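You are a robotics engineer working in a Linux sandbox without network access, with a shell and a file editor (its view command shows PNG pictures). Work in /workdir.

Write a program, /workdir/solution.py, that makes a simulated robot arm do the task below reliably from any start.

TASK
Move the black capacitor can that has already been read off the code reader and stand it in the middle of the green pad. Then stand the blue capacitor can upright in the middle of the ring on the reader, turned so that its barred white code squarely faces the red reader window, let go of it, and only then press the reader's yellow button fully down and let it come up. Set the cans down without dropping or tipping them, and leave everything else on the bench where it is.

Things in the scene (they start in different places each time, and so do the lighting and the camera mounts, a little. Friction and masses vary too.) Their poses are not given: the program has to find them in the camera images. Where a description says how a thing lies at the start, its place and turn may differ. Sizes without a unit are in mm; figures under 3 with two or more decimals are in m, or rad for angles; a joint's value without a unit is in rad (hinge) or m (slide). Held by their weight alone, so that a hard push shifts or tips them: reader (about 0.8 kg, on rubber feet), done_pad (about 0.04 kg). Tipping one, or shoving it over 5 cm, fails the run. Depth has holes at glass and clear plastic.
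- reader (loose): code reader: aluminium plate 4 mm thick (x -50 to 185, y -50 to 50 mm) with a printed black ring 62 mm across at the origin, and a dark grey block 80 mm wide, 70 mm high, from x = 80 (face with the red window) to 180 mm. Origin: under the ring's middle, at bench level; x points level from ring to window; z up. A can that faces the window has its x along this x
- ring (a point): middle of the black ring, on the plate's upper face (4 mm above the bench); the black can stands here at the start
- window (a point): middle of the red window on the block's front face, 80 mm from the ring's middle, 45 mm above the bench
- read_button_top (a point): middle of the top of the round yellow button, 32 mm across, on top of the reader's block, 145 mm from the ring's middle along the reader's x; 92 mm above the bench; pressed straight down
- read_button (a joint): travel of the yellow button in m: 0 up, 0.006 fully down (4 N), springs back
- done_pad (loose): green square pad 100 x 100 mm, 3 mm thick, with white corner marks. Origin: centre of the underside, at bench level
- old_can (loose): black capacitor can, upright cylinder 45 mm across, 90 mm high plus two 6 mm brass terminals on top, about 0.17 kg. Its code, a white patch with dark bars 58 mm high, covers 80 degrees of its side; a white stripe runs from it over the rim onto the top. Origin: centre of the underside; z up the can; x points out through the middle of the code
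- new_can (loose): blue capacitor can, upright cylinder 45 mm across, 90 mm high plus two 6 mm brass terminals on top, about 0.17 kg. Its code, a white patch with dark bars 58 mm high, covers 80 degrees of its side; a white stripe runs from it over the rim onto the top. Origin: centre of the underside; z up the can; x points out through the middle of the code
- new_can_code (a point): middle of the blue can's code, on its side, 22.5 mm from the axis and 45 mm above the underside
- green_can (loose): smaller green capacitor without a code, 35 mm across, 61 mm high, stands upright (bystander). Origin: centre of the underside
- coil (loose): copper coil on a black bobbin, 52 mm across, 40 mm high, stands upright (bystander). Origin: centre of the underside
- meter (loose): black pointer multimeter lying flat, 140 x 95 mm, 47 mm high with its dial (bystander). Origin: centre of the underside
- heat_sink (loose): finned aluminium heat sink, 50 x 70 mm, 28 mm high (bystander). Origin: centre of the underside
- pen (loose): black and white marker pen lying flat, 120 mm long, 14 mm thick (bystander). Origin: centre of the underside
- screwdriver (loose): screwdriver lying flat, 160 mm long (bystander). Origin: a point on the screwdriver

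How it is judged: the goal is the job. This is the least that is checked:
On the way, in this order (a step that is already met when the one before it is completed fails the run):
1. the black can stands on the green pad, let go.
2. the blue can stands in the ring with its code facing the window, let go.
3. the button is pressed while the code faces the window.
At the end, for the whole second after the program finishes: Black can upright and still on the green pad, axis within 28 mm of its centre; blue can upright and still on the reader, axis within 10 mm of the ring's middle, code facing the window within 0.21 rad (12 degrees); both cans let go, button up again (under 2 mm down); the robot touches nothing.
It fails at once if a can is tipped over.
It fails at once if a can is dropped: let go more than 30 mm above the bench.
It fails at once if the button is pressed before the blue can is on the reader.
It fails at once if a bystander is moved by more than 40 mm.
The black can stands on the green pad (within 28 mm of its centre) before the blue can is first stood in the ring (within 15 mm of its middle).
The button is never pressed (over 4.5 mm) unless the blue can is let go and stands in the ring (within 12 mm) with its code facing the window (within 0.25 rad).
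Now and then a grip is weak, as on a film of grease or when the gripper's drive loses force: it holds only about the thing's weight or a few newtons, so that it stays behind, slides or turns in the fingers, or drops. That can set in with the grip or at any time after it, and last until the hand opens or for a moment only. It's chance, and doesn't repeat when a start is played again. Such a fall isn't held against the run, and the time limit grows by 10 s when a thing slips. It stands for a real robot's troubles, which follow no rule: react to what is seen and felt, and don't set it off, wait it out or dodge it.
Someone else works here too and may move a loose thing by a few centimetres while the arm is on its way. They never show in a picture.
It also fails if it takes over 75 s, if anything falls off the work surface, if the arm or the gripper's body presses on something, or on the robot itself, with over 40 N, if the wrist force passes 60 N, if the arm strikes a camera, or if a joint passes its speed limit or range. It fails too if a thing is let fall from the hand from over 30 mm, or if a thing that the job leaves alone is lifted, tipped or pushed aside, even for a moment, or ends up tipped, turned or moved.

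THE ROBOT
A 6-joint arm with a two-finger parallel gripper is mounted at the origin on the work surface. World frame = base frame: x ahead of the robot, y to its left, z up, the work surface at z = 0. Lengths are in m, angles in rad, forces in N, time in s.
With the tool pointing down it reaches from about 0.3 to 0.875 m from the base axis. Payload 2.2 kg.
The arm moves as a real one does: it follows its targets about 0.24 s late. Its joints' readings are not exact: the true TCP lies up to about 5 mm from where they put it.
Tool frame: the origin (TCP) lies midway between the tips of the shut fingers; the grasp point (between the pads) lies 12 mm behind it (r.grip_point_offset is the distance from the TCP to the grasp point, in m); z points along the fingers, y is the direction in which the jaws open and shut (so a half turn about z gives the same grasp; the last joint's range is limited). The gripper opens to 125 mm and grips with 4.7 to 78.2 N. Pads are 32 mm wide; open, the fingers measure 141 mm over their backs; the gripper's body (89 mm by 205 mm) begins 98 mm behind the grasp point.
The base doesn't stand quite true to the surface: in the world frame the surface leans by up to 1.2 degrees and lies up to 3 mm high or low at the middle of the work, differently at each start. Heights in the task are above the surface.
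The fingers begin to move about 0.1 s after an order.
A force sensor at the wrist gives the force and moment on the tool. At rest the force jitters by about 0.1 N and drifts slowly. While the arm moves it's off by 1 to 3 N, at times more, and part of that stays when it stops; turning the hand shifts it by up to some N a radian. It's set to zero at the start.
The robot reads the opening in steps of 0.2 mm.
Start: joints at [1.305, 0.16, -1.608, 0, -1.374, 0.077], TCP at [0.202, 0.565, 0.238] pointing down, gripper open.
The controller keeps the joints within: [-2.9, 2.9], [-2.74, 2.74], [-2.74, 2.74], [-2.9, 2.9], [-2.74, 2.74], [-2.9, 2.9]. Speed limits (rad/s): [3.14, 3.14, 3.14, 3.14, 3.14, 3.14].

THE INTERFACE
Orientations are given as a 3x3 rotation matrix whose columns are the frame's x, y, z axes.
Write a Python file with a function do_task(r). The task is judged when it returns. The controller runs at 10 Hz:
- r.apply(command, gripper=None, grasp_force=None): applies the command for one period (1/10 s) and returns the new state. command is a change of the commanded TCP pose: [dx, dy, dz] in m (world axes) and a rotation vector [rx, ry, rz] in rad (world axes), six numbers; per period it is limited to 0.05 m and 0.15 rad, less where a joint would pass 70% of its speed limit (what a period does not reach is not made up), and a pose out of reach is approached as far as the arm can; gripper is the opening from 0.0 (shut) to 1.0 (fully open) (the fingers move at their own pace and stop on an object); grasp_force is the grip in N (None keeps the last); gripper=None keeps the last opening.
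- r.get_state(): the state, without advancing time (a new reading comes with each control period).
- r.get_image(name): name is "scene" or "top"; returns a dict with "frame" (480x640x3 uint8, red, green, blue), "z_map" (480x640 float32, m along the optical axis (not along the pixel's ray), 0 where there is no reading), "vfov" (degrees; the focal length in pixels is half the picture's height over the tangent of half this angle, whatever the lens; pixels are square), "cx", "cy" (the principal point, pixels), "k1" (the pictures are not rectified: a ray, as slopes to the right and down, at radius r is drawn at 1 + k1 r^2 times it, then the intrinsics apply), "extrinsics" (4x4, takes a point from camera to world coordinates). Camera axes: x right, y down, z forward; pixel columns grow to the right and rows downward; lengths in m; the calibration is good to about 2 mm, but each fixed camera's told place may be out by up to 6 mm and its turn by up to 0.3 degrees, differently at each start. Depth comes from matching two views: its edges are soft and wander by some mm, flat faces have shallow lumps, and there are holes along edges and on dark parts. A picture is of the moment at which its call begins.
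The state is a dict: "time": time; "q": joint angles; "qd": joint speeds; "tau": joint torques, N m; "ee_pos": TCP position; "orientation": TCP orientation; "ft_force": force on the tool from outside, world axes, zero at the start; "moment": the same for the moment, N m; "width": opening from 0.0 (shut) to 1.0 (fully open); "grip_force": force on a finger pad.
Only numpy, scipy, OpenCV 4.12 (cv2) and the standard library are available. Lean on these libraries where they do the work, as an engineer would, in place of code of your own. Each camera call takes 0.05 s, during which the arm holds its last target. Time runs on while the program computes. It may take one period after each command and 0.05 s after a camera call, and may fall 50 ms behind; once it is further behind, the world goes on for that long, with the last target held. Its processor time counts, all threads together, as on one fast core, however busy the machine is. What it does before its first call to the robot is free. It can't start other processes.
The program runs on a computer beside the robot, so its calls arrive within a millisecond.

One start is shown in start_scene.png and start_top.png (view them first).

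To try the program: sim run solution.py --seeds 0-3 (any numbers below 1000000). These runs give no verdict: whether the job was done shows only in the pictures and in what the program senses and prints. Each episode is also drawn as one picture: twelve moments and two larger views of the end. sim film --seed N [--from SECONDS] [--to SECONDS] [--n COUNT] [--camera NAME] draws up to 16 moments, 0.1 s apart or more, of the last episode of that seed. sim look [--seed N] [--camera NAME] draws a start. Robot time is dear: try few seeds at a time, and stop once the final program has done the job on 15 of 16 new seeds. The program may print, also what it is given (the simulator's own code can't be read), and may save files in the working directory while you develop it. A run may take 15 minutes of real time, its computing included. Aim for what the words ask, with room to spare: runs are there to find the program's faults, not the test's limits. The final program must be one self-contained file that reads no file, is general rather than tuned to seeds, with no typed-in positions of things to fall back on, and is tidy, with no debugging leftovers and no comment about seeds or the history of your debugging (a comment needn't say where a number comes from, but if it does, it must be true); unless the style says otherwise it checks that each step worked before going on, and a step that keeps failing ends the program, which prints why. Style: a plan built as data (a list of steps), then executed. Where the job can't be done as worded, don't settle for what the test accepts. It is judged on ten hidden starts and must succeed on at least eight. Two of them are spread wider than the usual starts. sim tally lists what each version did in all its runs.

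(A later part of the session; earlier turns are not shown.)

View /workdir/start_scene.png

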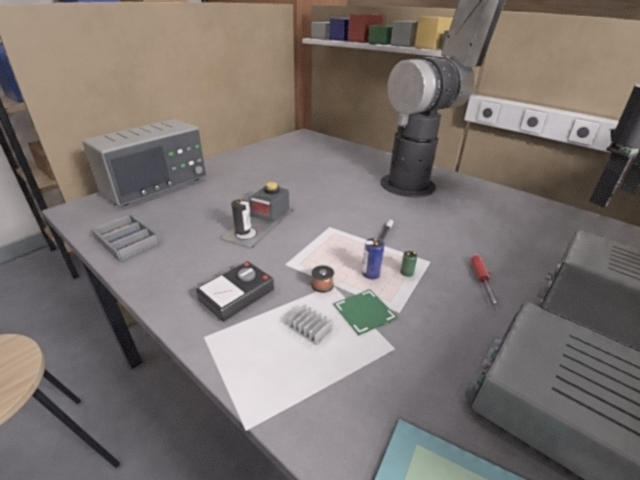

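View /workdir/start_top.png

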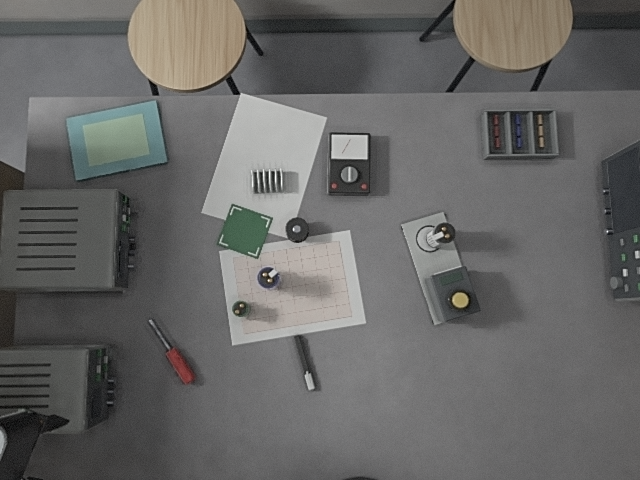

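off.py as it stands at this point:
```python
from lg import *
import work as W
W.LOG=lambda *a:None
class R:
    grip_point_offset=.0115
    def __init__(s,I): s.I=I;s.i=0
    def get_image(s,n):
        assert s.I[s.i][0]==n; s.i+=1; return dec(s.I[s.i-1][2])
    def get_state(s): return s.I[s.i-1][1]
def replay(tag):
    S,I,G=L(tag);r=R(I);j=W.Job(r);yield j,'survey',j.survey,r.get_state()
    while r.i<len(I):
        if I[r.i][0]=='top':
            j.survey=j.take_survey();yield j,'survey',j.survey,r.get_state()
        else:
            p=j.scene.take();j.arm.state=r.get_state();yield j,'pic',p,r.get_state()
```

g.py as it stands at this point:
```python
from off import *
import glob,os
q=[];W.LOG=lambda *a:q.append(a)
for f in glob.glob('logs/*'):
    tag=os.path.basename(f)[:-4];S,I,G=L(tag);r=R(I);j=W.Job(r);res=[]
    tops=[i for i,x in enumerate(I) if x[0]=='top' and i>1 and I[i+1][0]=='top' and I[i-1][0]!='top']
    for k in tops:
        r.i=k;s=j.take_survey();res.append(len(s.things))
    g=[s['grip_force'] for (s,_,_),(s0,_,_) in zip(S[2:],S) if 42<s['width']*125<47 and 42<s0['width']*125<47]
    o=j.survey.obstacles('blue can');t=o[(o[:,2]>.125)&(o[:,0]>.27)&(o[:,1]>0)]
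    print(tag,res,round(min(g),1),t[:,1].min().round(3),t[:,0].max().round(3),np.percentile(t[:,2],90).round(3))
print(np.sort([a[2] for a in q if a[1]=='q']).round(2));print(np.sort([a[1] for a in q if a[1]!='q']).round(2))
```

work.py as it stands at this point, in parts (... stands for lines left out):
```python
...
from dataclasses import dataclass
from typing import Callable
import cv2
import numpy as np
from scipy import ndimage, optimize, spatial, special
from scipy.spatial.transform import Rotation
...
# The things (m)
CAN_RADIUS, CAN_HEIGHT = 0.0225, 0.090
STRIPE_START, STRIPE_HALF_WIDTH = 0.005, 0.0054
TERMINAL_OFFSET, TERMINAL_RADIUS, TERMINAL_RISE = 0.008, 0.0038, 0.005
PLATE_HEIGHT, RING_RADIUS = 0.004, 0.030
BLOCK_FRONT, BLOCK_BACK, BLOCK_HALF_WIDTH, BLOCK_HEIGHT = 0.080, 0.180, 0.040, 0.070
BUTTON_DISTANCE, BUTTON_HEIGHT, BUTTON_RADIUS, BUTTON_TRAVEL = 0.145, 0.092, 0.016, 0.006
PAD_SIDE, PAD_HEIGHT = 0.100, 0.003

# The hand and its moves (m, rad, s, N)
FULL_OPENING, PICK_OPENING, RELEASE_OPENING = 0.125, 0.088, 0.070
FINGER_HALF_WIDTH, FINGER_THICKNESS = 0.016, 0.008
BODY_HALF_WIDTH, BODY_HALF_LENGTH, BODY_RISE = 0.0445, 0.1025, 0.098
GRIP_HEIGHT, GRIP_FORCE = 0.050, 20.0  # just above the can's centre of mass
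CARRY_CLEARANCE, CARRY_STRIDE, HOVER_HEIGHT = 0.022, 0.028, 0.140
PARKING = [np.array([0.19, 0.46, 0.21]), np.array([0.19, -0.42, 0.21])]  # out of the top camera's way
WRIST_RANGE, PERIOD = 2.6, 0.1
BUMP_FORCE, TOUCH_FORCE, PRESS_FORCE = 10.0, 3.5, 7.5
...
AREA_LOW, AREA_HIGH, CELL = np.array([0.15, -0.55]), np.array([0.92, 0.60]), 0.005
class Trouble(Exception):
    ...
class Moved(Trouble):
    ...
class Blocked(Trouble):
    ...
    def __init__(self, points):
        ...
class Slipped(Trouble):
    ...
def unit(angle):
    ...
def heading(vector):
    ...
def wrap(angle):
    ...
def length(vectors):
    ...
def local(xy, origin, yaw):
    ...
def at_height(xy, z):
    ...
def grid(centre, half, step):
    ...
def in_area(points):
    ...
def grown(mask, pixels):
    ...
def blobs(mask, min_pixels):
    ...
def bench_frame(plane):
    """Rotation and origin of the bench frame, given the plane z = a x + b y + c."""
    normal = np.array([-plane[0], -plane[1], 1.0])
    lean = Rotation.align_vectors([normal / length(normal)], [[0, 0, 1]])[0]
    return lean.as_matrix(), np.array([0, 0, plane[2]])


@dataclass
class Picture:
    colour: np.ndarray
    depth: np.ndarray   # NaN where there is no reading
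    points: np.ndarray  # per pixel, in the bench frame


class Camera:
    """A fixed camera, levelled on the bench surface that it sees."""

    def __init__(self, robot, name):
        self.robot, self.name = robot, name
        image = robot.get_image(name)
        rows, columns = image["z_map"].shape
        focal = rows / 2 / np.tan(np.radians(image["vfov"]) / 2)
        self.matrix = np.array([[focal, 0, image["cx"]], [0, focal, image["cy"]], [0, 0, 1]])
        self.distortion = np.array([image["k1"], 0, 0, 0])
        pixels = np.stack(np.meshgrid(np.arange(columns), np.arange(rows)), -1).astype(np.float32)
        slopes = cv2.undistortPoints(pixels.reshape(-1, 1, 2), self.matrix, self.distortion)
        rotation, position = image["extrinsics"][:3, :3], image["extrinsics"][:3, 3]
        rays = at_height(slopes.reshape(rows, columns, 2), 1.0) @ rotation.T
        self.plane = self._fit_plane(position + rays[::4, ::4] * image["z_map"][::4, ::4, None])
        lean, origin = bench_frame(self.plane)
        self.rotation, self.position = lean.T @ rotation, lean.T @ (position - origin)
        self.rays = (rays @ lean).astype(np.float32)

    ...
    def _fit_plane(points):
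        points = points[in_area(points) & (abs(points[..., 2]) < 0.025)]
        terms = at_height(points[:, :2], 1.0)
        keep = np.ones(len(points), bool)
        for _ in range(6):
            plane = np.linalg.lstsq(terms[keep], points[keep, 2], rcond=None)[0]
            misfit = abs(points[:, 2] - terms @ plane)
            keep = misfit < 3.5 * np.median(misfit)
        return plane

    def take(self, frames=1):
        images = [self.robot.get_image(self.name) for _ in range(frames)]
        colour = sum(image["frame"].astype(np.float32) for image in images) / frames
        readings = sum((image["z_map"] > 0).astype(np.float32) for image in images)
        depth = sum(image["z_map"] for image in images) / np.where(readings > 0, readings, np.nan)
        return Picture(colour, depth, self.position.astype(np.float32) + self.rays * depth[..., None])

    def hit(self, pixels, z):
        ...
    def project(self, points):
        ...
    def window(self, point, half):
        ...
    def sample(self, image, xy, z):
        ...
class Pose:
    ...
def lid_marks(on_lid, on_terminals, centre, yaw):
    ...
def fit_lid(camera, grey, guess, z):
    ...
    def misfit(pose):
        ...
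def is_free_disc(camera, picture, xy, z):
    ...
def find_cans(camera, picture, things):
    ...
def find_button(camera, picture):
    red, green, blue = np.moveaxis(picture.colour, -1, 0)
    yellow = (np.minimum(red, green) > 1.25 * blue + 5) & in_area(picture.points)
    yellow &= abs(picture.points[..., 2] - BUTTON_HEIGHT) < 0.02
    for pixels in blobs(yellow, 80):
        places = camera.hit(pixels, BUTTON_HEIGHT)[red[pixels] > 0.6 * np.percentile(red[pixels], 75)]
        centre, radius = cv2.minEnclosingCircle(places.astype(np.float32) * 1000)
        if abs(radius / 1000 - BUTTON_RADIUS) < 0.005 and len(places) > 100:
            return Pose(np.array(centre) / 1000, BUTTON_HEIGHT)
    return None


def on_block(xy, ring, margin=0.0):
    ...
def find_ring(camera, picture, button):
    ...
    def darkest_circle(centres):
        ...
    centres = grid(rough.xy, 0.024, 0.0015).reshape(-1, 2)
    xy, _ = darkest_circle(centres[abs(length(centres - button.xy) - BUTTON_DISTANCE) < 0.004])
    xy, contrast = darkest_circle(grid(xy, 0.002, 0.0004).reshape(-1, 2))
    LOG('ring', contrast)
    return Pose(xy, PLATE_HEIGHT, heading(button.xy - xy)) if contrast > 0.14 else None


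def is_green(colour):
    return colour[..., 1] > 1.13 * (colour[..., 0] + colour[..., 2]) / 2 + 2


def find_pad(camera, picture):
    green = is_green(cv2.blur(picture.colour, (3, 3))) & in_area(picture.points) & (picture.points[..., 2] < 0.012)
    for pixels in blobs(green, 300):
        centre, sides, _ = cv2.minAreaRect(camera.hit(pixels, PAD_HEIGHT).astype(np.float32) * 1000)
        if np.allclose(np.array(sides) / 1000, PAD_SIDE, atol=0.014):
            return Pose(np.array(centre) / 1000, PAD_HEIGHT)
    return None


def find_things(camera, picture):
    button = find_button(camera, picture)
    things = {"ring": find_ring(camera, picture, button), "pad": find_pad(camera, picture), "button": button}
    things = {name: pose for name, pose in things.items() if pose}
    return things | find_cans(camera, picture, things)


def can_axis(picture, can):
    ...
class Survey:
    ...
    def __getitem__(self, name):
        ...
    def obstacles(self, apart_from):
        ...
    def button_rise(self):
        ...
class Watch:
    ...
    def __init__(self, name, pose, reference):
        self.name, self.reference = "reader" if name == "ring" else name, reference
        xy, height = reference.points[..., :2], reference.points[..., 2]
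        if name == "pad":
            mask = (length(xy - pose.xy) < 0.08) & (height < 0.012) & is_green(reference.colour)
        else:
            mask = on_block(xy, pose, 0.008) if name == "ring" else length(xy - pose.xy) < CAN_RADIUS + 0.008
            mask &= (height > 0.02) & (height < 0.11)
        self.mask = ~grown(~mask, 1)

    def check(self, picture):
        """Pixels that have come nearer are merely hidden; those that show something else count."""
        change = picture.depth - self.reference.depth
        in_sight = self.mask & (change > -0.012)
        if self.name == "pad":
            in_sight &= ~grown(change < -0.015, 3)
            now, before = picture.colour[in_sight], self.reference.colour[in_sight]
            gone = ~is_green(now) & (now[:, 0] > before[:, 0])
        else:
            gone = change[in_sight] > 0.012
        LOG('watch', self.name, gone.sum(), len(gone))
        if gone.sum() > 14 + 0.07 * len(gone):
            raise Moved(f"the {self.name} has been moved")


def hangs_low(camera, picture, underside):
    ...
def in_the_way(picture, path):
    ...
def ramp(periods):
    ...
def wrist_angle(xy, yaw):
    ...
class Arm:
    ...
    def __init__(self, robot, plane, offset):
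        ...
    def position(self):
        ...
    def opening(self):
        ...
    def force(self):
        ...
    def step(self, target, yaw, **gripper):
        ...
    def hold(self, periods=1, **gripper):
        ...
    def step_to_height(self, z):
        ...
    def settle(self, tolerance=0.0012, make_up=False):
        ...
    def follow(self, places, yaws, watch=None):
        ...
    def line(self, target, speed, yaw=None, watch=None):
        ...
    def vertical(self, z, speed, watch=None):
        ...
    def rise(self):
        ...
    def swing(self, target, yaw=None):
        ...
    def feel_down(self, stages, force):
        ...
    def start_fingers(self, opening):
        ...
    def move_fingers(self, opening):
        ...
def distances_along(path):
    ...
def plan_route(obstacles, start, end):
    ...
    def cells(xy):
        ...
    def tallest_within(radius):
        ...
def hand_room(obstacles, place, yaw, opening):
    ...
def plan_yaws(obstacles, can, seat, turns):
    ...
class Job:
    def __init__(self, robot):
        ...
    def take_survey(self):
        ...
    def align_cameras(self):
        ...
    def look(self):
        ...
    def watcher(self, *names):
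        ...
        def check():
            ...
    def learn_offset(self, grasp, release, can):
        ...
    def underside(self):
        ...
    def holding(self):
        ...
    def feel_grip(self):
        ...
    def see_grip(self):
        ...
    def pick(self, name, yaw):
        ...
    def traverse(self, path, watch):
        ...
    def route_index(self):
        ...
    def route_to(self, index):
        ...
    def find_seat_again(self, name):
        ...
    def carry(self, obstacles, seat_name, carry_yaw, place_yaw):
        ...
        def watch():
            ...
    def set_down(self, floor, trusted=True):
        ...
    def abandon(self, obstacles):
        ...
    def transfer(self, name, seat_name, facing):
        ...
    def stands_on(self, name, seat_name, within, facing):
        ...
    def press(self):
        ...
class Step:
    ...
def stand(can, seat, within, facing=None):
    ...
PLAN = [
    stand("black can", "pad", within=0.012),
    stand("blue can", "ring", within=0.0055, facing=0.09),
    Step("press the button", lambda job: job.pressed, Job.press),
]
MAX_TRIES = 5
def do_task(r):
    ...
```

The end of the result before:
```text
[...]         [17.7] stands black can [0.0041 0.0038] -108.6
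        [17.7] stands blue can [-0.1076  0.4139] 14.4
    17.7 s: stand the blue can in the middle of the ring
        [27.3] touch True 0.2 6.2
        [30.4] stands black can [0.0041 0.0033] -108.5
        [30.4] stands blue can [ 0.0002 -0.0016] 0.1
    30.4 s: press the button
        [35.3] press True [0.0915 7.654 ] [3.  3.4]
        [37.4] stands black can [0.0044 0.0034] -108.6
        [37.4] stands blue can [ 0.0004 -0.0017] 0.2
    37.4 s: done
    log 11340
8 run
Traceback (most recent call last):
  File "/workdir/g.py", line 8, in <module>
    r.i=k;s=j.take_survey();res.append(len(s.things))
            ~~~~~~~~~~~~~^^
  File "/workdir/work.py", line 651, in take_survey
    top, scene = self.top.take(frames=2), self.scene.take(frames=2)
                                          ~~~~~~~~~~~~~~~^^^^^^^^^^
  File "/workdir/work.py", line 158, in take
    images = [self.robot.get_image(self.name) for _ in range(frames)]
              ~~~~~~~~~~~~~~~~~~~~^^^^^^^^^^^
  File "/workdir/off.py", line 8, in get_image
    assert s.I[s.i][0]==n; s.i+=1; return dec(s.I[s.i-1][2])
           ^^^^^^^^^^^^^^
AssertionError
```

```bash
cd /workdir; cat > g.py <<'E'
from off import *
import glob,os
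q=[];W.LOG=lambda *a:q.append(a)
bad=0;n=0;Q=[];C=[]
for f in glob.glob('logs/*'):
    tag=os.path.basename(f)[:-4];S,I,G=L(tag);r=R(I);j=W.Job(r);res=[]
    tops=[i for i,x in enumerate(I[:-2]) if i>1 and x[0]=='top' and I[i+1][0]=='top' and I[i+2][0]=='scene']
    for k in tops:
        q.clear();r.i=k;s=j.take_survey();res.append(len(s.things))
        Q+=[a[2] for a in q if a[1]=='q'];C+=[a[1] for a in q if a[1]!='q']
        for g in([.55]*3,[1.45]*3,[1.1,1,.88],[.9,1,1.12],[.96,1.05,.96]):
            t=W.find_things(j.top,W.Picture(np.clip(s.top.colour*np.float32(g),0,255),s.top.depth,s.top.points));n+=1
            off=[k for k in s.things if k not in t or W.length(t[k].xy-s.things[k].xy)>.004 or abs(W.wrap(t[k].yaw-s.things[k].yaw))>.04]
            if off: print('   ',tag,g,off,[k in t for k in off]);bad+=1
    g=[s['grip_force'] for (s,_,_),(s0,_,_) in zip(S[2:],S) if 42<s['width']*125<47 and 42<s0['width']*125<47]
    w=[(x[3]/(14+.07*x[4])) for x in G if x[1]=='watch' and x[2]!='pad'];u=[x[2]/max(6,.25*x[3]) for x in G if x[1]=='under'];b=[x[2] for x in G if x[1]=='block']
    print(tag,res,'grip',round(min(g),1),'watch',round(max(w),2),'under',round(max(u),2),len(u),'block',max(b),len(b))
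print(bad,n,np.sort(Q).round(2)[:25],np.sort(C).round(2)[:10])
E
OMP_NUM_THREADS=1 python3 g.py
```

```text
    36968 [0.9, 1, 1.12] ['ring', 'button'] [False, False]
    36968 [0.9, 1, 1.12] ['ring', 'button'] [False, False]
    36968 [0.9, 1, 1.12] ['ring', 'button'] [False, False]
    36968 [0.9, 1, 1.12] ['ring', 'button'] [False, False]
36968 [5, 5, 5, 5] grip 20.0 watch 0.07 under 0.17 44 block 0 40
    59624 [1.45, 1.45, 1.45] ['pad'] [True]
    59624 [0.9, 1, 1.12] ['ring', 'button'] [False, False]
    59624 [0.9, 1, 1.12] ['ring', 'button'] [False, False]
    59624 [0.9, 1, 1.12] ['ring', 'button'] [False, False]
    59624 [0.9, 1, 1.12] ['ring', 'button'] [False, False]
59624 [5, 5, 5, 5] grip 20.0 watch 0.13 under 0.0 46 block 0 42
    33539 [0.9, 1, 1.12] ['ring', 'button'] [False, False]
    33539 [0.96, 1.05, 0.96] ['pad'] [False]
    33539 [0.9, 1, 1.12] ['ring', 'button'] [False, False]
    33539 [0.96, 1.05, 0.96] ['pad'] [False]
    33539 [0.9, 1, 1.12] ['ring', 'button'] [False, False]
    33539 [0.96, 1.05, 0.96] ['pad'] [False]
    33539 [0.9, 1, 1.12] ['ring', 'button'] [False, False]
    33539 [0.96, 1.05, 0.96] ['pad'] [False]
    33539 [0.9, 1, 1.12] ['ring', 'button'] [False, False]
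    33539 [0.96, 1.05, 0.96] ['pad'] [False]
    33539 [0.9, 1, 1.12] ['ring', 'button'] [False, False]
    33539 [0.96, 1.05, 0.96] ['pad'] [False]
    33539 [0.9, 1, 1.12] ['ring', 'button'] [False, False]
    33539 [0.96, 1.05, 0.96] ['pad'] [False]
33539 [5, 5, 5, 5, 5, 5, 5] grip 4.9 watch 0.15 under 2.11 73 block 49 41
    27432 [0.9, 1, 1.12] ['ring', 'button'] [False, False]
    27432 [0.9, 1, 1.12] ['ring', 'button'] [False, False]
    27432 [0.9, 1, 1.12] ['ring', 'button'] [False, False]
    27432 [0.9, 1, 1.12] ['ring', 'button'] [False, False]
27432 [5, 5, 5, 5] grip 20.0 watch 0.34 under 0.1 50 block 0 42
    396 [0.9, 1, 1.12] ['ring', 'button'] [False, False]
    396 [0.9, 1, 1.12] ['ring', 'button'] [False, False]
    396 [0.9, 1, 1.12] ['ring', 'button'] [False, False]
    396 [0.9, 1, 1.12] ['ring', 'button'] [False, False]
396 [5, 5, 5, 5] grip 20.0 watch 0.13 under 0.0 50 block 0 36
    96745 [0.9, 1, 1.12] ['ring', 'button'] [False, False]
    96745 [0.55, 0.55, 0.55] ['pad'] [False]
    96745 [0.9, 1, 1.12] ['ring', 'button'] [False, False]
    96745 [0.9, 1, 1.12] ['ring', 'button'] [False, False]
    96745 [0.55, 0.55, 0.55] ['pad'] [False]
    96745 [0.9, 1, 1.12] ['ring', 'button'] [False, False]
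96745 [5, 5, 5, 5] grip 20.0 watch 0.13 under 0.0 40 block 0 26
    25663 [0.9, 1, 1.12] ['ring', 'button'] [False, False]
    25663 [0.55, 0.55, 0.55] ['pad'] [False]
    25663 [0.9, 1, 1.12] ['ring', 'button'] [False, False]
    25663 [0.55, 0.55, 0.55] ['pad'] [False]
    25663 [0.9, 1, 1.12] ['ring', 'pad', 'button'] [False, False, False]
    25663 [0.55, 0.55, 0.55] ['pad'] [False]
    25663 [0.9, 1, 1.12] ['ring', 'button'] [False, False]
25663 [5, 5, 5, 5] grip 20.0 watch 0.08 under 0.0 51 block 0 46
    47349 [0.9, 1, 1.12] ['ring', 'button'] [False, False]
    47349 [0.9, 1, 1.12] ['ring', 'button'] [False, False]
    47349 [0.55, 0.55, 0.55] ['pad'] [False]
    47349 [0.9, 1, 1.12] ['ring', 'pad', 'button'] [False, False, False]
    47349 [0.96, 1.05, 0.96] ['pad'] [True]
    47349 [0.9, 1, 1.12] ['ring', 'button'] [False, False]
47349 [5, 4, 5, 4] grip 20.0 watch 0.05 under 0.0 43 block 0 39
    95208 [0.9, 1, 1.12] ['ring', 'button'] [False, False]
    95208 [0.9, 1, 1.12] ['ring', 'button'] [False, False]
    95208 [0.9, 1, 1.12] ['ring', 'button'] [False, False]
    95208 [0.9, 1, 1.12] ['ring', 'button'] [False, False]
95208 [5, 5, 5, 5] grip 20.0 watch 0.19 under 0.17 36 block 0 28
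    3395 [0.9, 1, 1.12] ['ring', 'button'] [False, False]
    3395 [0.9, 1, 1.12] ['ring', 'button'] [False, False]
    3395 [0.9, 1, 1.12] ['ring', 'button'] [False, False]
    3395 [0.9, 1, 1.12] ['ring', 'button'] [False, False]
3395 [5, 5, 5, 5] grip 20.0 watch 0.1 under 0.0 31 block 0 29
    31099 [0.9, 1, 1.12] ['ring', 'button'] [False, False]
    31099 [1.45, 1.45, 1.45] ['pad'] [True]
    31099 [1.1, 1, 0.88] ['pad'] [True]
    31099 [0.9, 1, 1.12] ['ring', 'button'] [False, False]
    31099 [0.96, 1.05, 0.96] ['pad'] [True]
    31099 [0.55, 0.55, 0.55] ['pad'] [False]
    31099 [0.9, 1, 1.12] ['ring', 'button'] [False, False]
    31099 [1.45, 1.45, 1.45] ['pad'] [True]
    31099 [1.1, 1, 0.88] ['pad'] [True]
    31099 [0.9, 1, 1.12] ['ring', 'button'] [False, False]
    31099 [0.96, 1.05, 0.96] ['pad'] [True]
31099 [5, 5, 5, 5] grip 20.0 watch 0.23 under 0.63 51 block 0 44
    97618 [0.9, 1, 1.12] ['ring', 'button'] [False, False]
    97618 [0.55, 0.55, 0.55] ['pad'] [False]
    97618 [1.45, 1.45, 1.45] ['pad'] [True]
    97618 [1.1, 1, 0.88] ['pad'] [True]
    97618 [0.9, 1, 1.12] ['ring', 'pad', 'button'] [False, False, False]
    97618 [0.96, 1.05, 0.96] ['pad'] [True]
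    97618 [0.55, 0.55, 0.55] ['pad'] [False]
    97618 [0.9, 1, 1.12] ['ring', 'pad', 'button'] [False, True, False]
    97618 [0.55, 0.55, 0.55] ['pad'] [False]
    97618 [0.9, 1, 1.12] ['ring', 'pad', 'button'] [False, False, False]
    97618 [0.96, 1.05, 0.96] ['pad'] [True]
97618 [5, 5, 5, 5] grip 20.0 watch 0.08 under 0.06 37 block 0 33
    58435 [0.9, 1, 1.12] ['ring', 'button'] [False, False]
    58435 [0.9, 1, 1.12] ['ring', 'button'] [False, False]
    58435 [0.55, 0.55, 0.55] ['pad'] [False]
    58435 [0.9, 1, 1.12] ['ring', 'pad', 'button'] [False, True, False]
    58435 [0.55, 0.55, 0.55] ['pad'] [True]
    58435 [0.9, 1, 1.12] ['ring', 'pad', 'button'] [False, True, False]
    58435 [0.55, 0.55, 0.55] ['pad'] [False]
    58435 [1.45, 1.45, 1.45] ['pad'] [True]
    58435 [0.9, 1, 1.12] ['ring', 'pad', 'button'] [False, True, False]
    58435 [0.55, 0.55, 0.55] ['pad'] [True]
    58435 [0.9, 1, 1.12] ['ring', 'pad', 'button'] [False, True, False]
    58435 [0.55, 0.55, 0.55] ['pad'] [True]
    58435 [0.9, 1, 1.12] ['ring', 'pad', 'button'] [False, True, False]
    58435 [1.45, 1.45, 1.45] ['pad'] [True]
    58435 [1.1, 1, 0.88] ['pad'] [True]
    58435 [0.9, 1, 1.12] ['ring', 'button'] [False, False]
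    58435 [0.96, 1.05, 0.96] ['pad'] [True]
58435 [5, 5, 5, 5, 5, 5, 5, 5] grip 8.2 watch 0.08 under 1.76 66 block 49 47
    11340 [0.9, 1, 1.12] ['ring', 'button'] [False, False]
    11340 [0.9, 1, 1.12] ['ring', 'button'] [False, False]
    11340 [0.9, 1, 1.12] ['ring', 'button'] [False, False]
    11340 [0.9, 1, 1.12] ['ring', 'button'] [False, False]
11340 [5, 5, 5, 5] grip 20.0 watch 0.13 under 0.0 51 block 0 47
    66443 [0.9, 1, 1.12] ['ring', 'button'] [False, False]
    66443 [0.9, 1, 1.12] ['ring', 'button'] [False, False]
    66443 [0.9, 1, 1.12] ['ring', 'button'] [False, False]
    66443 [0.9, 1, 1.12] ['ring', 'button'] [False, False]
66443 [5, 5, 5, 5] grip 20.0 watch 0.1 under 0.13 35 block 0 33
105 335 [0.26 0.38 0.4  0.42 0.42 0.43 0.48 0.49 0.51 0.52 0.57 0.61 0.62 0.62 0.66 0.66 0.68 0.68 0.69 0.7  0.72 0.89 0.89 0.9  0.9 ] [0.27 0.27 0.27 0.3  0.34 0.34 0.35 0.35 0.35 0.37]
```

```bash
cd /workdir; python3 - <<'E'
s=open('work.py').read()
def rep(a,b):
    global s
    assert s.count(a)==1,a
    s=s.replace(a,b)
rep('''        self.plane = self._fit_plane(position + rays[::4, ::4] * image["z_map"][::4, ::4, None])
''','''        points = position + rays[::4, ::4] * image["z_map"][::4, ::4, None]
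        on_bench = in_area(points) & (abs(points[..., 2]) < 0.025)
        self.plane = self._fit_plane(points[on_bench])
        self.gains = (BENCH_GREY / np.median(image["frame"][::4, ::4][on_bench], axis=0)).astype(np.float32)
''')
rep("        points = points[in_area(points) & (abs(points[..., 2]) < 0.025)]\n","")
rep("for image in images) / frames","for image in images) * (self.gains / frames)")
rep("levelled on the bench surface that it sees.","levelled and white-balanced on the bench surface that it sees.")
rep("PAD_SIDE, PAD_HEIGHT = 0.100, 0.003\n","PAD_SIDE, PAD_HEIGHT = 0.100, 0.003\nBENCH_GREY = 128  # pictures are scaled so that the bench has this value in every colour\n")
rep("1.25 * blue + 5","1.2 * blue + 5")
a=s.index("def is_green");b=s.index("def find_things")
s=s[:a]+'''def greenness(colour):
    """About 0.3 on the pad and 0 on grey things."""
    return (2 * colour[..., 1] + 6) / (colour[..., 0] + colour[..., 2] + 6) - 1


def is_green(colour):
    return greenness(colour) > 0.14


def find_pad(camera, picture):
    """Fits a square to the green on the bench; what a can or the arm hides counts neither way."""
    colour, height = cv2.blur(picture.colour, (3, 3)), picture.points[..., 2]
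    low = ~grown(height > 0.014, 2)
    votes = (np.clip((greenness(colour) - 0.14) / 0.12, -1, 1) * low).astype(np.float32)
    stencil = grid(np.zeros(2), 0.078, 0.0015)
    fits = []
    for pixels in blobs((votes > 0) & in_area(picture.points), 200):
        green = camera.hit(pixels, PAD_HEIGHT)
        if length(green - green.mean(0)).max() > PAD_SIDE:
            continue
        places = grid(green.mean(0), 0.108, 0.0015)
        patch = camera.sample(votes, places, PAD_HEIGHT)
        for yaw in np.radians(np.arange(0, 90, 5)):
            extent = np.abs(local(stencil, np.zeros(2), yaw)).max(0) - PAD_SIDE / 2
            square = np.select([extent < 0, extent < 0.008], [1, -1]).astype(np.float32)
            _, score, _, (column, row) = cv2.minMaxLoc(cv2.matchTemplate(patch, square, cv2.TM_CCORR))
            fits.append((score / abs(square).sum(), *places[row + len(stencil) // 2, column + len(stencil) // 2]))
    score, *xy = max(fits, default=[0])
    LOG('ring', 'pad', score)
    return Pose(np.array(xy), PAD_HEIGHT) if score > 0.25 else None


'''+s[b:]
open('work.py','w').write(s)
E
cat > g.py <<'E'
from off import *
import glob,os,time
q=[];W.LOG=lambda *a:q.append(a)
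bad=0;n=0;Q=[];T=[]
for f in glob.glob('logs/*'):
    tag=os.path.basename(f)[:-4];S,I,G=L(tag);r=R(I);j=W.Job(r);res=[];P=[];sc=[]
    tops=[i for i,x in enumerate(I[:-2]) if i>1 and x[0]=='top' and I[i+1][0]=='top' and I[i+2][0]=='scene']
    for k in tops:
        q.clear();r.i=k;t0=time.process_time();s=j.take_survey();dt=time.process_time()-t0;res.append(len(s.things));P.append(s['pad'].xy);sc.append(round([a[2] for a in q if a[1]=='pad'][0],2))
        if k==tops[0]: a=W.find_pad(j.scene,s.scene);d0=((a.xy-s['pad'].xy)*1e3).round(1),round(q[-1][2],2)
        if k==tops[1]:
            g=W.grid(s['pad'].xy,.08,.0007);im=j.top.sample(s.top.colour,g,.003).clip(0,255).astype('u1')[...,::-1].copy();cv2.circle(im,(114,114),71,(0,0,255));T.append(im)
        for g in([.55]*3,[1.45]*3,[1.04,1,.95],[.95,1,1.05],[.98,1.02,.98]):
            t=W.find_things(j.top,W.Picture(np.clip(s.top.colour*np.float32(g),0,255),s.top.depth,s.top.points));n+=1
            off=[k for k in s.things if k not in t or W.length(t[k].xy-s.things[k].xy)>.004 or abs(W.wrap(t[k].yaw-s.things[k].yaw))>.04]
            if off: print('   ',tag,g,off,[k in t for k in off]);bad+=1
    print(tag,res,sc,d0,(W.length(np.array(P)-P[-1])*1e3).round(0),round(dt,2))
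print(bad,n)
cv2.imwrite('t.png',np.vstack([np.hstack(T[k:k+5]) for k in range(0,15,5)]))
E
OMP_NUM_THREADS=1 python3 g.py
```

View /workdir/t.png

```text
36968 [5, 5, 5, 5] [np.float32(0.65), np.float32(0.36), np.float32(0.37), np.float32(0.37)] (array([3.4, 3.2]), np.float32(0.72)) [26.  1.  1.  0.] 0.16
59624 [5, 5, 5, 5] [np.float32(0.71), np.float32(0.39), np.float32(0.39), np.float32(0.41)] (array([1.7, 4.3]), np.float32(0.69)) [25.  1.  1.  0.] 0.18
33539 [5, 5, 5, 5, 5, 5, 5] [np.float32(0.68), np.float32(0.69), np.float32(0.35), np.float32(0.37), np.float32(0.37), np.float32(0.36), np.float32(0.37)] (array([3.3, 4.6]), np.float32(0.65)) [1. 1. 1. 1. 1. 1. 0.] 0.16
27432 [5, 5, 5, 5] [np.float32(0.65), np.float32(0.36), np.float32(0.36), np.float32(0.36)] (array([ 4.2, -0.5]), np.float32(0.68)) [35.  1.  1.  0.] 0.21
396 [5, 5, 5, 5] [np.float32(0.68), np.float32(0.37), np.float32(0.37), np.float32(0.36)] (array([1.9, 3.6]), np.float32(0.59)) [26.  1.  1.  0.] 0.17
Traceback (most recent call last):
  File "/workdir/g.py", line 9, in <module>
    q.clear();r.i=k;t0=time.process_time();s=j.take_survey();dt=time.process_time()-t0;res.append(len(s.things));P.append(s['pad'].xy);sc.append(round([a[2] for a in q if a[1]=='pad'][0],2))
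                                                                                                                          ~^^^^^^^
  File "/workdir/work.py", line 374, in __getitem__
    raise Trouble(f"the {name} is not to be seen" + " standing upright" * name.endswith("can"))
work.Trouble: the pad is not to be seen
```

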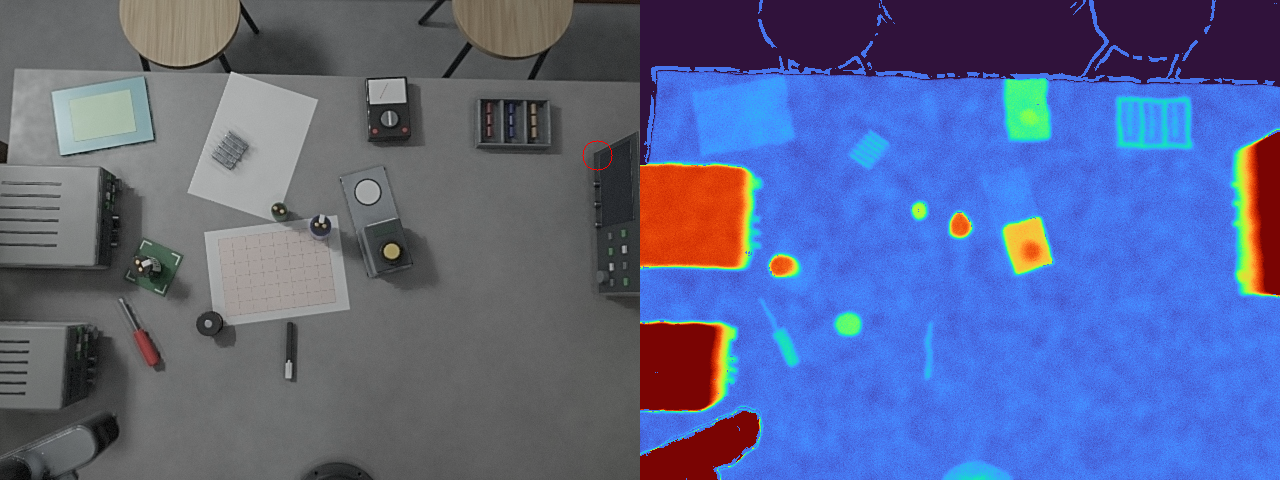

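```bash
cd /workdir; python3 - <<'E'
s=open('work.py').read()
def rep(a,b):
    global s
    assert s.count(a)==1,a
    s=s.replace(a,b)
a=s.index("def is_green");b=s.index("def find_things")
s=s[:a]+'''def is_green(colour):
    return greenness(colour) > 0.11


def find_pad(camera, picture):
    """Fits a square to the green on the bench; what a can or the arm hides counts neither way."""
    low = ~grown(picture.points[..., 2] > 0.015, 1)
    votes = (np.clip((greenness(cv2.blur(picture.colour, (3, 3))) - 0.11) / 0.08, -1, 1) * low).astype(np.float32)
    stencil = grid(np.zeros(2), 0.078, 0.0015)
    size = len(stencil)
    fits = []
    for pixels in blobs(grown(votes > 0.5, 1) & in_area(picture.points), 300):
        green = camera.hit(pixels, PAD_HEIGHT)
        if length(green - green.mean(0)).max() > 1.1 * PAD_SIDE:
            continue
        places = grid(green.mean(0), 0.114, 0.0015)
        patch = camera.sample(votes, places, PAD_HEIGHT)
        for yaw in np.radians(np.arange(0, 90, 5)):
            beyond = np.abs(local(stencil, np.zeros(2), yaw)).max(0) - PAD_SIDE / 2
            square = np.select([beyond < 0, beyond < 0.008], [1, -1]).astype(np.float32)
            _, score, _, (column, row) = cv2.minMaxLoc(cv2.matchTemplate(patch, square, cv2.TM_CCORR))
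            evidence = abs(patch[row:row + size, column:column + size] * square).sum()
            fits.append((score, evidence, *places[row + size // 2, column + size // 2]))
    score, evidence, *xy = max(fits, default=(0, 0))
    LOG('ring', 'pad', float(score / (evidence + 1)))
    return Pose(np.array(xy), PAD_HEIGHT) if score > 0.55 * evidence else None


'''+s[b:]
open('work.py','w').write(s)
s=open('g.py').read()
s=s.replace("        if k==tops[1]:","""        if k==tops[0]:
            c=s.top.colour.copy();c[W.length(s.top.points[...,:2]-s['pad'].xy)<.08]=128;a=W.find_pad(j.top,W.Picture(c,s.top.depth,s.top.points));d0+=('nopad',a,round(q[-1][2],2),np.median(W.greenness(s.top.colour[W.length(s.top.points[...,:2]-s['pad'].xy)<.03])).round(2))
        if k==tops[1]:""")
open('g.py','w').write(s)
E
OMP_NUM_THREADS=1 python3 g.py && cp t.png pads.png
```

```text
36968 [5, 5, 5, 5] [0.93, 0.89, 0.89, 0.9] (array([4.6, 3.1]), 0.95, 'nopad', None, 0.0, np.float32(0.25)) [26.  0.  0.  0.] 0.16
59624 [5, 5, 5, 5] [0.91, 0.86, 0.86, 0.87] (array([1.7, 4.1]), 0.88, 'nopad', None, 0.0, np.float32(0.3)) [25.  1.  1.  0.] 0.16
33539 [5, 5, 5, 5, 5, 5, 5] [0.88, 0.89, 0.82, 0.82, 0.82, 0.82, 0.82] (array([3.4, 4.8]), 0.85, 'nopad', None, 0.0, np.float32(0.3)) [1. 0. 0. 1. 1. 1. 0.] 0.19
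27432 [5, 5, 5, 5] [0.87, 0.8, 0.8, 0.8] (array([ 2.9, -0.4]), 0.9, 'nopad', None, 0.0, np.float32(0.25)) [35.  1.  0.  0.] 0.24
396 [5, 5, 5, 5] [0.88, 0.82, 0.83, 0.83] (array([1.6, 3.4]), 0.82, 'nopad', None, 0.0, np.float32(0.28)) [26.  1.  1.  0.] 0.16
96745 [5, 5, 5, 5] [0.78, 0.62, 0.63, 0.62] (array([ 3.5, -0.1]), 0.77, 'nopad', None, 0.0, np.float32(0.19)) [1. 0. 0. 0.] 0.23
25663 [5, 5, 5, 5] [0.83, 0.68, 0.69, 0.69] (array([7.6, 2.6]), 0.91, 'nopad', None, 0.0, np.float32(0.21)) [1. 1. 1. 0.] 0.18
47349 [5, 5, 5, 5] [0.78, 0.64, 0.65, 0.64] (array([4.2, 1.1]), 0.86, 'nopad', None, 0.0, np.float32(0.19)) [30.  1.  0.  0.] 0.18
95208 [5, 5, 5, 5] [0.87, 0.82, 0.83, 0.83] (array([2.1, 2.4]), 0.87, 'nopad', None, 0.0, np.float32(0.26)) [1. 0. 0. 0.] 0.17
3395 [5, 5, 5, 5] [0.95, 0.92, 0.93, 0.93] (array([0.9, 4.9]), 0.84, 'nopad', None, 0.0, np.float32(0.32)) [1. 1. 1. 0.] 0.22
31099 [5, 5, 5, 5] [0.91, 0.9, 0.91, 0.91] (array([3.4, 3.2]), 0.92, 'nopad', None, 0.0, np.float32(0.26)) [19.  0.  0.  0.] 0.17
    97618 [1.45, 1.45, 1.45] ['ring', 'button'] [False, False]
    97618 [1.45, 1.45, 1.45] ['ring', 'button'] [False, False]
97618 [5, 5, 5, 5] [0.87, 0.76, 0.77, 0.76] (array([2.3, 3.9]), 0.85, 'nopad', None, 0.0, np.float32(0.22)) [0. 1. 0. 0.] 0.17
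58435 [5, 5, 5, 5, 5, 5, 5, 5] [0.93, 0.93, 0.9, 0.91, 0.91, 0.91, 0.9, 0.9] (array([4. , 3.2]), 0.86, 'nopad', None, 0.0, np.float32(0.27)) [1. 1. 1. 1. 1. 0. 1. 0.] 0.21
    11340 [1.45, 1.45, 1.45] ['ring', 'button'] [False, False]
    11340 [1.45, 1.45, 1.45] ['ring', 'button'] [False, False]
    11340 [1.45, 1.45, 1.45] ['ring', 'button'] [False, False]
    11340 [1.45, 1.45, 1.45] ['ring', 'button'] [False, False]
11340 [5, 5, 5, 5] [0.95, 0.92, 0.92, 0.93] (array([4.4, 2.1]), 0.94, 'nopad', None, 0.0, np.float32(0.28)) [32.  1.  1.  0.] 0.22
66443 [5, 5, 5, 5] [0.88, 0.84, 0.83, 0.83] (array([0.5, 2.3]), 0.87, 'nopad', None, 0.0, np.float32(0.27)) [1. 0. 1. 0.] 0.19
6 335
```

```bash
cd /workdir; python3 - <<'E'
s=open('work.py').read()
def rep(a,b):
    global s
    assert s.count(a)==1,a
    s=s.replace(a,b)
rep('''def is_green(colour):
    return greenness(colour) > 0.11


''','')
rep('"""About 0.3 on the pad and 0 on grey things."""','"""Zero on grey things; well over FAINT_GREEN on the pad."""')
rep("BENCH_GREY = 128  # pictures are scaled so that the bench has this value in every colour\n","BENCH_GREY = 128  # pictures are scaled so that the bench has this value in every colour\nFAINT_GREEN = 0.10\n")
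rep('''    votes = (np.clip((greenness(cv2.blur(picture.colour, (3, 3))) - 0.11) / 0.08, -1, 1) * low).astype(np.float32)
''','''    shade = greenness(cv2.blur(picture.colour, (3, 3)))
''')
rep("blobs(grown(votes > 0.5, 1) & in_area(picture.points), 300)","blobs(grown((shade > FAINT_GREEN) & low, 1) & in_area(picture.points), 300)")
rep('''        places = grid(green.mean(0), 0.114''','''        votes = (np.clip(3 * shade / np.percentile(shade[pixels], 80) - 1.2, -1, 1) * low).astype(np.float32)
        places = grid(green.mean(0), 0.114''')
rep("(height < 0.012) & is_green(reference.colour)","(height < 0.012) & (greenness(reference.colour) > FAINT_GREEN)")
rep("gone = ~is_green(now) & (now[:, 0] > before[:, 0])","gone = (greenness(now) < greenness(before) / 2) & (now[:, 0] > 1.1 * before[:, 0])")
rep("1.2 * blue + 5","1.16 * blue + 4")
open('work.py','w').write(s)
s=open('g.py').read()
s=s.replace("for g in([.55]*3,[1.45]*3,[1.04,1,.95],[.95,1,1.05],[.98,1.02,.98]):","for g in([.6]*3,[1.04,1,.95],[.95,1,1.05],[.98,1.02,.98],None):")
s=s.replace("np.clip(s.top.colour*np.float32(g),0,255)","(s.top.colour*np.float32(g) if g else .7*s.top.colour+.3*s.top.colour.mean(-1,keepdims=True))")
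s+='''
for f in glob.glob('logs/*'):
    tag=os.path.basename(f)[:-4];S,I,G=L(tag);r=R(I);j=W.Job(r);w=W.Watch('pad',j.survey['pad'],j.survey.scene);o=[]
    for k in range(r.i,len(I)):
        if I[k][0]=='scene' and I[k][1]['time']<12.5:
            r.i=k
            try:w.check(j.scene.take())
            except W.Moved:pass
            o.append(q[-1][2]/(14+.07*q[-1][3]))
    print(tag,np.round([o[0],min(o),max(o)],2),end='; ')
'''
open('g.py','w').write(s)
E
OMP_NUM_THREADS=1 python3 g.py
```

View /workdir/t.png

```text
    36968 [0.95, 1, 1.05] ['pad'] [True]
36968 [5, 5, 5, 5] [0.94, 0.92, 0.92, 0.92] (array([3.6, 3.1]), 0.89, 'nopad', None, 0.0, np.float32(0.25)) [26.  1.  1.  0.] 0.17
59624 [5, 5, 5, 5] [0.89, 0.85, 0.85, 0.86] (array([0.9, 5.1]), 0.84, 'nopad', None, 0.0, np.float32(0.3)) [25.  1.  1.  0.] 0.17
33539 [5, 5, 5, 5, 5, 5, 5] [0.86, 0.88, 0.82, 0.82, 0.82, 0.82, 0.82] (array([2.4, 3. ]), 0.82, 'nopad', None, 0.0, np.float32(0.3)) [1. 0. 1. 0. 1. 1. 0.] 0.21
    27432 [1.04, 1, 0.95] ['pad'] [True]
    27432 [0.95, 1, 1.05] ['pad'] [True]
    27432 [0.98, 1.02, 0.98] ['pad'] [True]
    27432 None ['pad'] [True]
    27432 [1.04, 1, 0.95] ['pad'] [True]
    27432 [0.95, 1, 1.05] ['pad'] [True]
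    27432 [0.98, 1.02, 0.98] ['pad'] [True]
    27432 None ['pad'] [True]
    27432 [1.04, 1, 0.95] ['pad'] [True]
    27432 [0.95, 1, 1.05] ['pad'] [True]
    27432 [0.98, 1.02, 0.98] ['pad'] [True]
    27432 None ['pad'] [True]
27432 [5, 5, 5, 5] [0.9, 0.73, 0.73, 0.73] (array([3.2, 0.2]), 0.85, 'nopad', Pose(xy=array([0.8758, 0.5   ]), z=0.003, yaw=0.0), 0.72, np.float32(0.25)) [432.   1.   1.   0.] 0.25
    396 [0.6, 0.6, 0.6] ['pad'] [True]
    396 [1.04, 1, 0.95] ['pad'] [True]
    396 [0.95, 1, 1.05] ['pad'] [True]
    396 [0.98, 1.02, 0.98] ['pad'] [True]
    396 None ['pad'] [True]
    396 [0.6, 0.6, 0.6] ['pad'] [True]
    396 [1.04, 1, 0.95] ['pad'] [True]
    396 [0.95, 1, 1.05] ['pad'] [True]
    396 [0.98, 1.02, 0.98] ['pad'] [True]
    396 None ['pad'] [True]
    396 [1.04, 1, 0.95] ['pad'] [True]
    396 [0.95, 1, 1.05] ['pad'] [True]
    396 [0.98, 1.02, 0.98] ['pad'] [True]
    396 None ['pad'] [True]
396 [5, 5, 5, 5] [0.88, 0.73, 0.61, 0.73] (array([3.2, 2.2]), 0.83, 'nopad', Pose(xy=array([0.8599, 0.5917]), z=0.003, yaw=0.0), 0.67, np.float32(0.28)) [462. 119.  70.   0.] 0.21
    96745 [0.6, 0.6, 0.6] ['pad'] [True]
    96745 [1.04, 1, 0.95] ['pad'] [True]
    96745 [0.98, 1.02, 0.98] ['pad'] [True]
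    96745 None ['pad'] [True]
    96745 [0.6, 0.6, 0.6] ['pad'] [True]
    96745 [1.04, 1, 0.95] ['pad'] [True]
    96745 [0.98, 1.02, 0.98] ['pad'] [True]
    96745 None ['pad'] [True]
    96745 [0.6, 0.6, 0.6] ['pad'] [True]
    96745 [1.04, 1, 0.95] ['pad'] [True]
    96745 [0.95, 1, 1.05] ['pad'] [True]
    96745 [0.98, 1.02, 0.98] ['pad'] [True]
    96745 None ['pad'] [True]
96745 [5, 5, 5, 5] [0.9, 0.62, 0.62, 0.61] (array([ 3.5, -0.1]), 0.72, 'nopad', Pose(xy=array([0.8797, 0.5372]), z=0.003, yaw=0.0), 0.62, np.float32(0.19)) [443.  62.  68.   0.] 0.32
    25663 [0.98, 1.02, 0.98] ['pad'] [True]
    25663 [0.98, 1.02, 0.98] ['pad'] [True]
    25663 [0.98, 1.02, 0.98] ['pad'] [True]
25663 [5, 5, 5, 5] [0.92, 0.9, 0.91, 0.9] (array([7.2, 4.1]), 0.87, 'nopad', None, 0.0, np.float32(0.21)) [0. 1. 1. 0.] 0.21
    47349 [0.98, 1.02, 0.98] ['pad'] [True]
    47349 [0.98, 1.02, 0.98] ['pad'] [True]
    47349 [0.98, 1.02, 0.98] ['pad'] [True]
47349 [5, 5, 5, 5] [0.91, 0.86, 0.85, 0.87] (array([4. , 0.6]), 0.82, 'nopad', None, 0.0, np.float32(0.19)) [31.  2.  0.  0.] 0.17
95208 [5, 5, 5, 5] [0.89, 0.84, 0.84, 0.84] (array([3.4, 3.4]), 0.84, 'nopad', None, 0.0, np.float32(0.26)) [0. 1. 1. 0.] 0.24
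3395 [5, 5, 5, 5] [0.92, 0.9, 0.9, 0.9] (array([0.8, 3.9]), 0.92, 'nopad', None, 0.0, np.float32(0.32)) [1. 1. 1. 0.] 0.26
    31099 [1.04, 1, 0.95] ['pad'] [True]
    31099 [0.95, 1, 1.05] ['pad'] [True]
    31099 [0.98, 1.02, 0.98] ['pad'] [True]
    31099 None ['pad'] [True]
    31099 [1.04, 1, 0.95] ['pad'] [True]
    31099 [0.95, 1, 1.05] ['pad'] [True]
    31099 [0.98, 1.02, 0.98] ['pad'] [True]
    31099 None ['pad'] [True]
    31099 [1.04, 1, 0.95] ['pad'] [True]
    31099 [0.95, 1, 1.05] ['pad'] [True]
    31099 [0.98, 1.02, 0.98] ['pad'] [True]
    31099 None ['pad'] [True]
31099 [5, 5, 5, 5] [0.92, 0.7, 0.71, 0.7] (array([4.4, 3.3]), 0.89, 'nopad', Pose(xy=array([0.884 , 0.4909]), z=0.003, yaw=0.0), 0.71, np.float32(0.26)) [298.   1.   1.   0.] 0.27
    97618 [1.04, 1, 0.95] ['pad'] [True]
    97618 [0.98, 1.02, 0.98] ['pad'] [True]
    97618 None ['pad'] [True]
    97618 [0.95, 1, 1.05] ['pad'] [True]
    97618 [0.95, 1, 1.05] ['pad'] [True]
97618 [5, 5, 5, 5] [0.95, 0.73, 0.91, 0.91] (array([1.8, 4. ]), 0.88, 'nopad', None, 0.0, np.float32(0.22)) [  0. 315.   1.   0.] 0.25
    58435 [0.6, 0.6, 0.6] ['pad'] [True]
    58435 [0.98, 1.02, 0.98] ['pad'] [True]
    58435 None ['pad'] [True]
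    58435 [0.6, 0.6, 0.6] ['pad'] [True]
    58435 [0.98, 1.02, 0.98] ['pad'] [True]
    58435 None ['pad'] [True]
    58435 [0.6, 0.6, 0.6] ['pad'] [True]
    58435 [1.04, 1, 0.95] ['pad'] [True]
    58435 [0.98, 1.02, 0.98] ['pad'] [True]
    58435 None ['pad'] [True]
    58435 [1.04, 1, 0.95] ['pad'] [True]
    58435 [0.98, 1.02, 0.98] ['pad'] [True]
    58435 [0.6, 0.6, 0.6] ['pad'] [True]
    58435 [0.98, 1.02, 0.98] ['pad'] [True]
    58435 None ['pad'] [True]
    58435 [0.6, 0.6, 0.6] ['pad'] [True]
    58435 [0.98, 1.02, 0.98] ['pad'] [True]
    58435 None ['pad'] [True]
58435 [5, 5, 5, 5, 5, 5, 5, 5] [0.94, 0.93, 0.73, 0.73, 0.73, 0.91, 0.73, 0.74] (array([3.7, 1.7]), 0.9, 'nopad', None, 0.0, np.float32(0.27)) [386. 386.   0.   1.   1. 386.   1.   0.] 0.42
11340 [5, 5, 5, 5] [0.95, 0.91, 0.92, 0.91] (array([3.1, 1.7]), 0.9, 'nopad', None, 0.0, np.float32(0.28)) [32.  1.  0.  0.] 0.19
    66443 [1.04, 1, 0.95] ['pad'] [True]
    66443 [0.95, 1, 1.05] ['pad'] [True]
    66443 [0.98, 1.02, 0.98] ['pad'] [True]
    66443 None ['pad'] [True]
    66443 [1.04, 1, 0.95] ['pad'] [True]
    66443 [0.95, 1, 1.05] ['pad'] [True]
    66443 [0.98, 1.02, 0.98] ['pad'] [True]
    66443 None ['pad'] [True]
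    66443 [1.04, 1, 0.95] ['pad'] [True]
    66443 [0.95, 1, 1.05] ['pad'] [True]
    66443 [0.98, 1.02, 0.98] ['pad'] [True]
    66443 None ['pad'] [True]
66443 [5, 5, 5, 5] [0.9, 0.73, 0.73, 0.73] (array([0.5, 1.6]), 0.83, 'nopad', Pose(xy=array([0.8757, 0.4863]), z=0.003, yaw=0.0), 0.73, np.float32(0.27)) [488.   1.   0.   0.] 0.22
93 335
36968 [3.92 3.65 4.02]; 59624 [3.72 3.65 4.53]; 33539 [0. 0. 0.]; 27432 [5.35 5.17 5.96]; 396 [3.47 1.52 3.55]; 96745 [0. 0. 0.]; 25663 [0. 0. 0.]; 47349 [5.22 5.22 5.79]; 95208 [0. 0. 0.]; 3395 [0. 0. 0.]; 31099 [0.   0.   3.03]; 97618 [0. 0. 0.]; 58435 [0. 0. 0.]; 11340 [4.63 3.57 4.77]; 66443 [0. 0. 0.];
```

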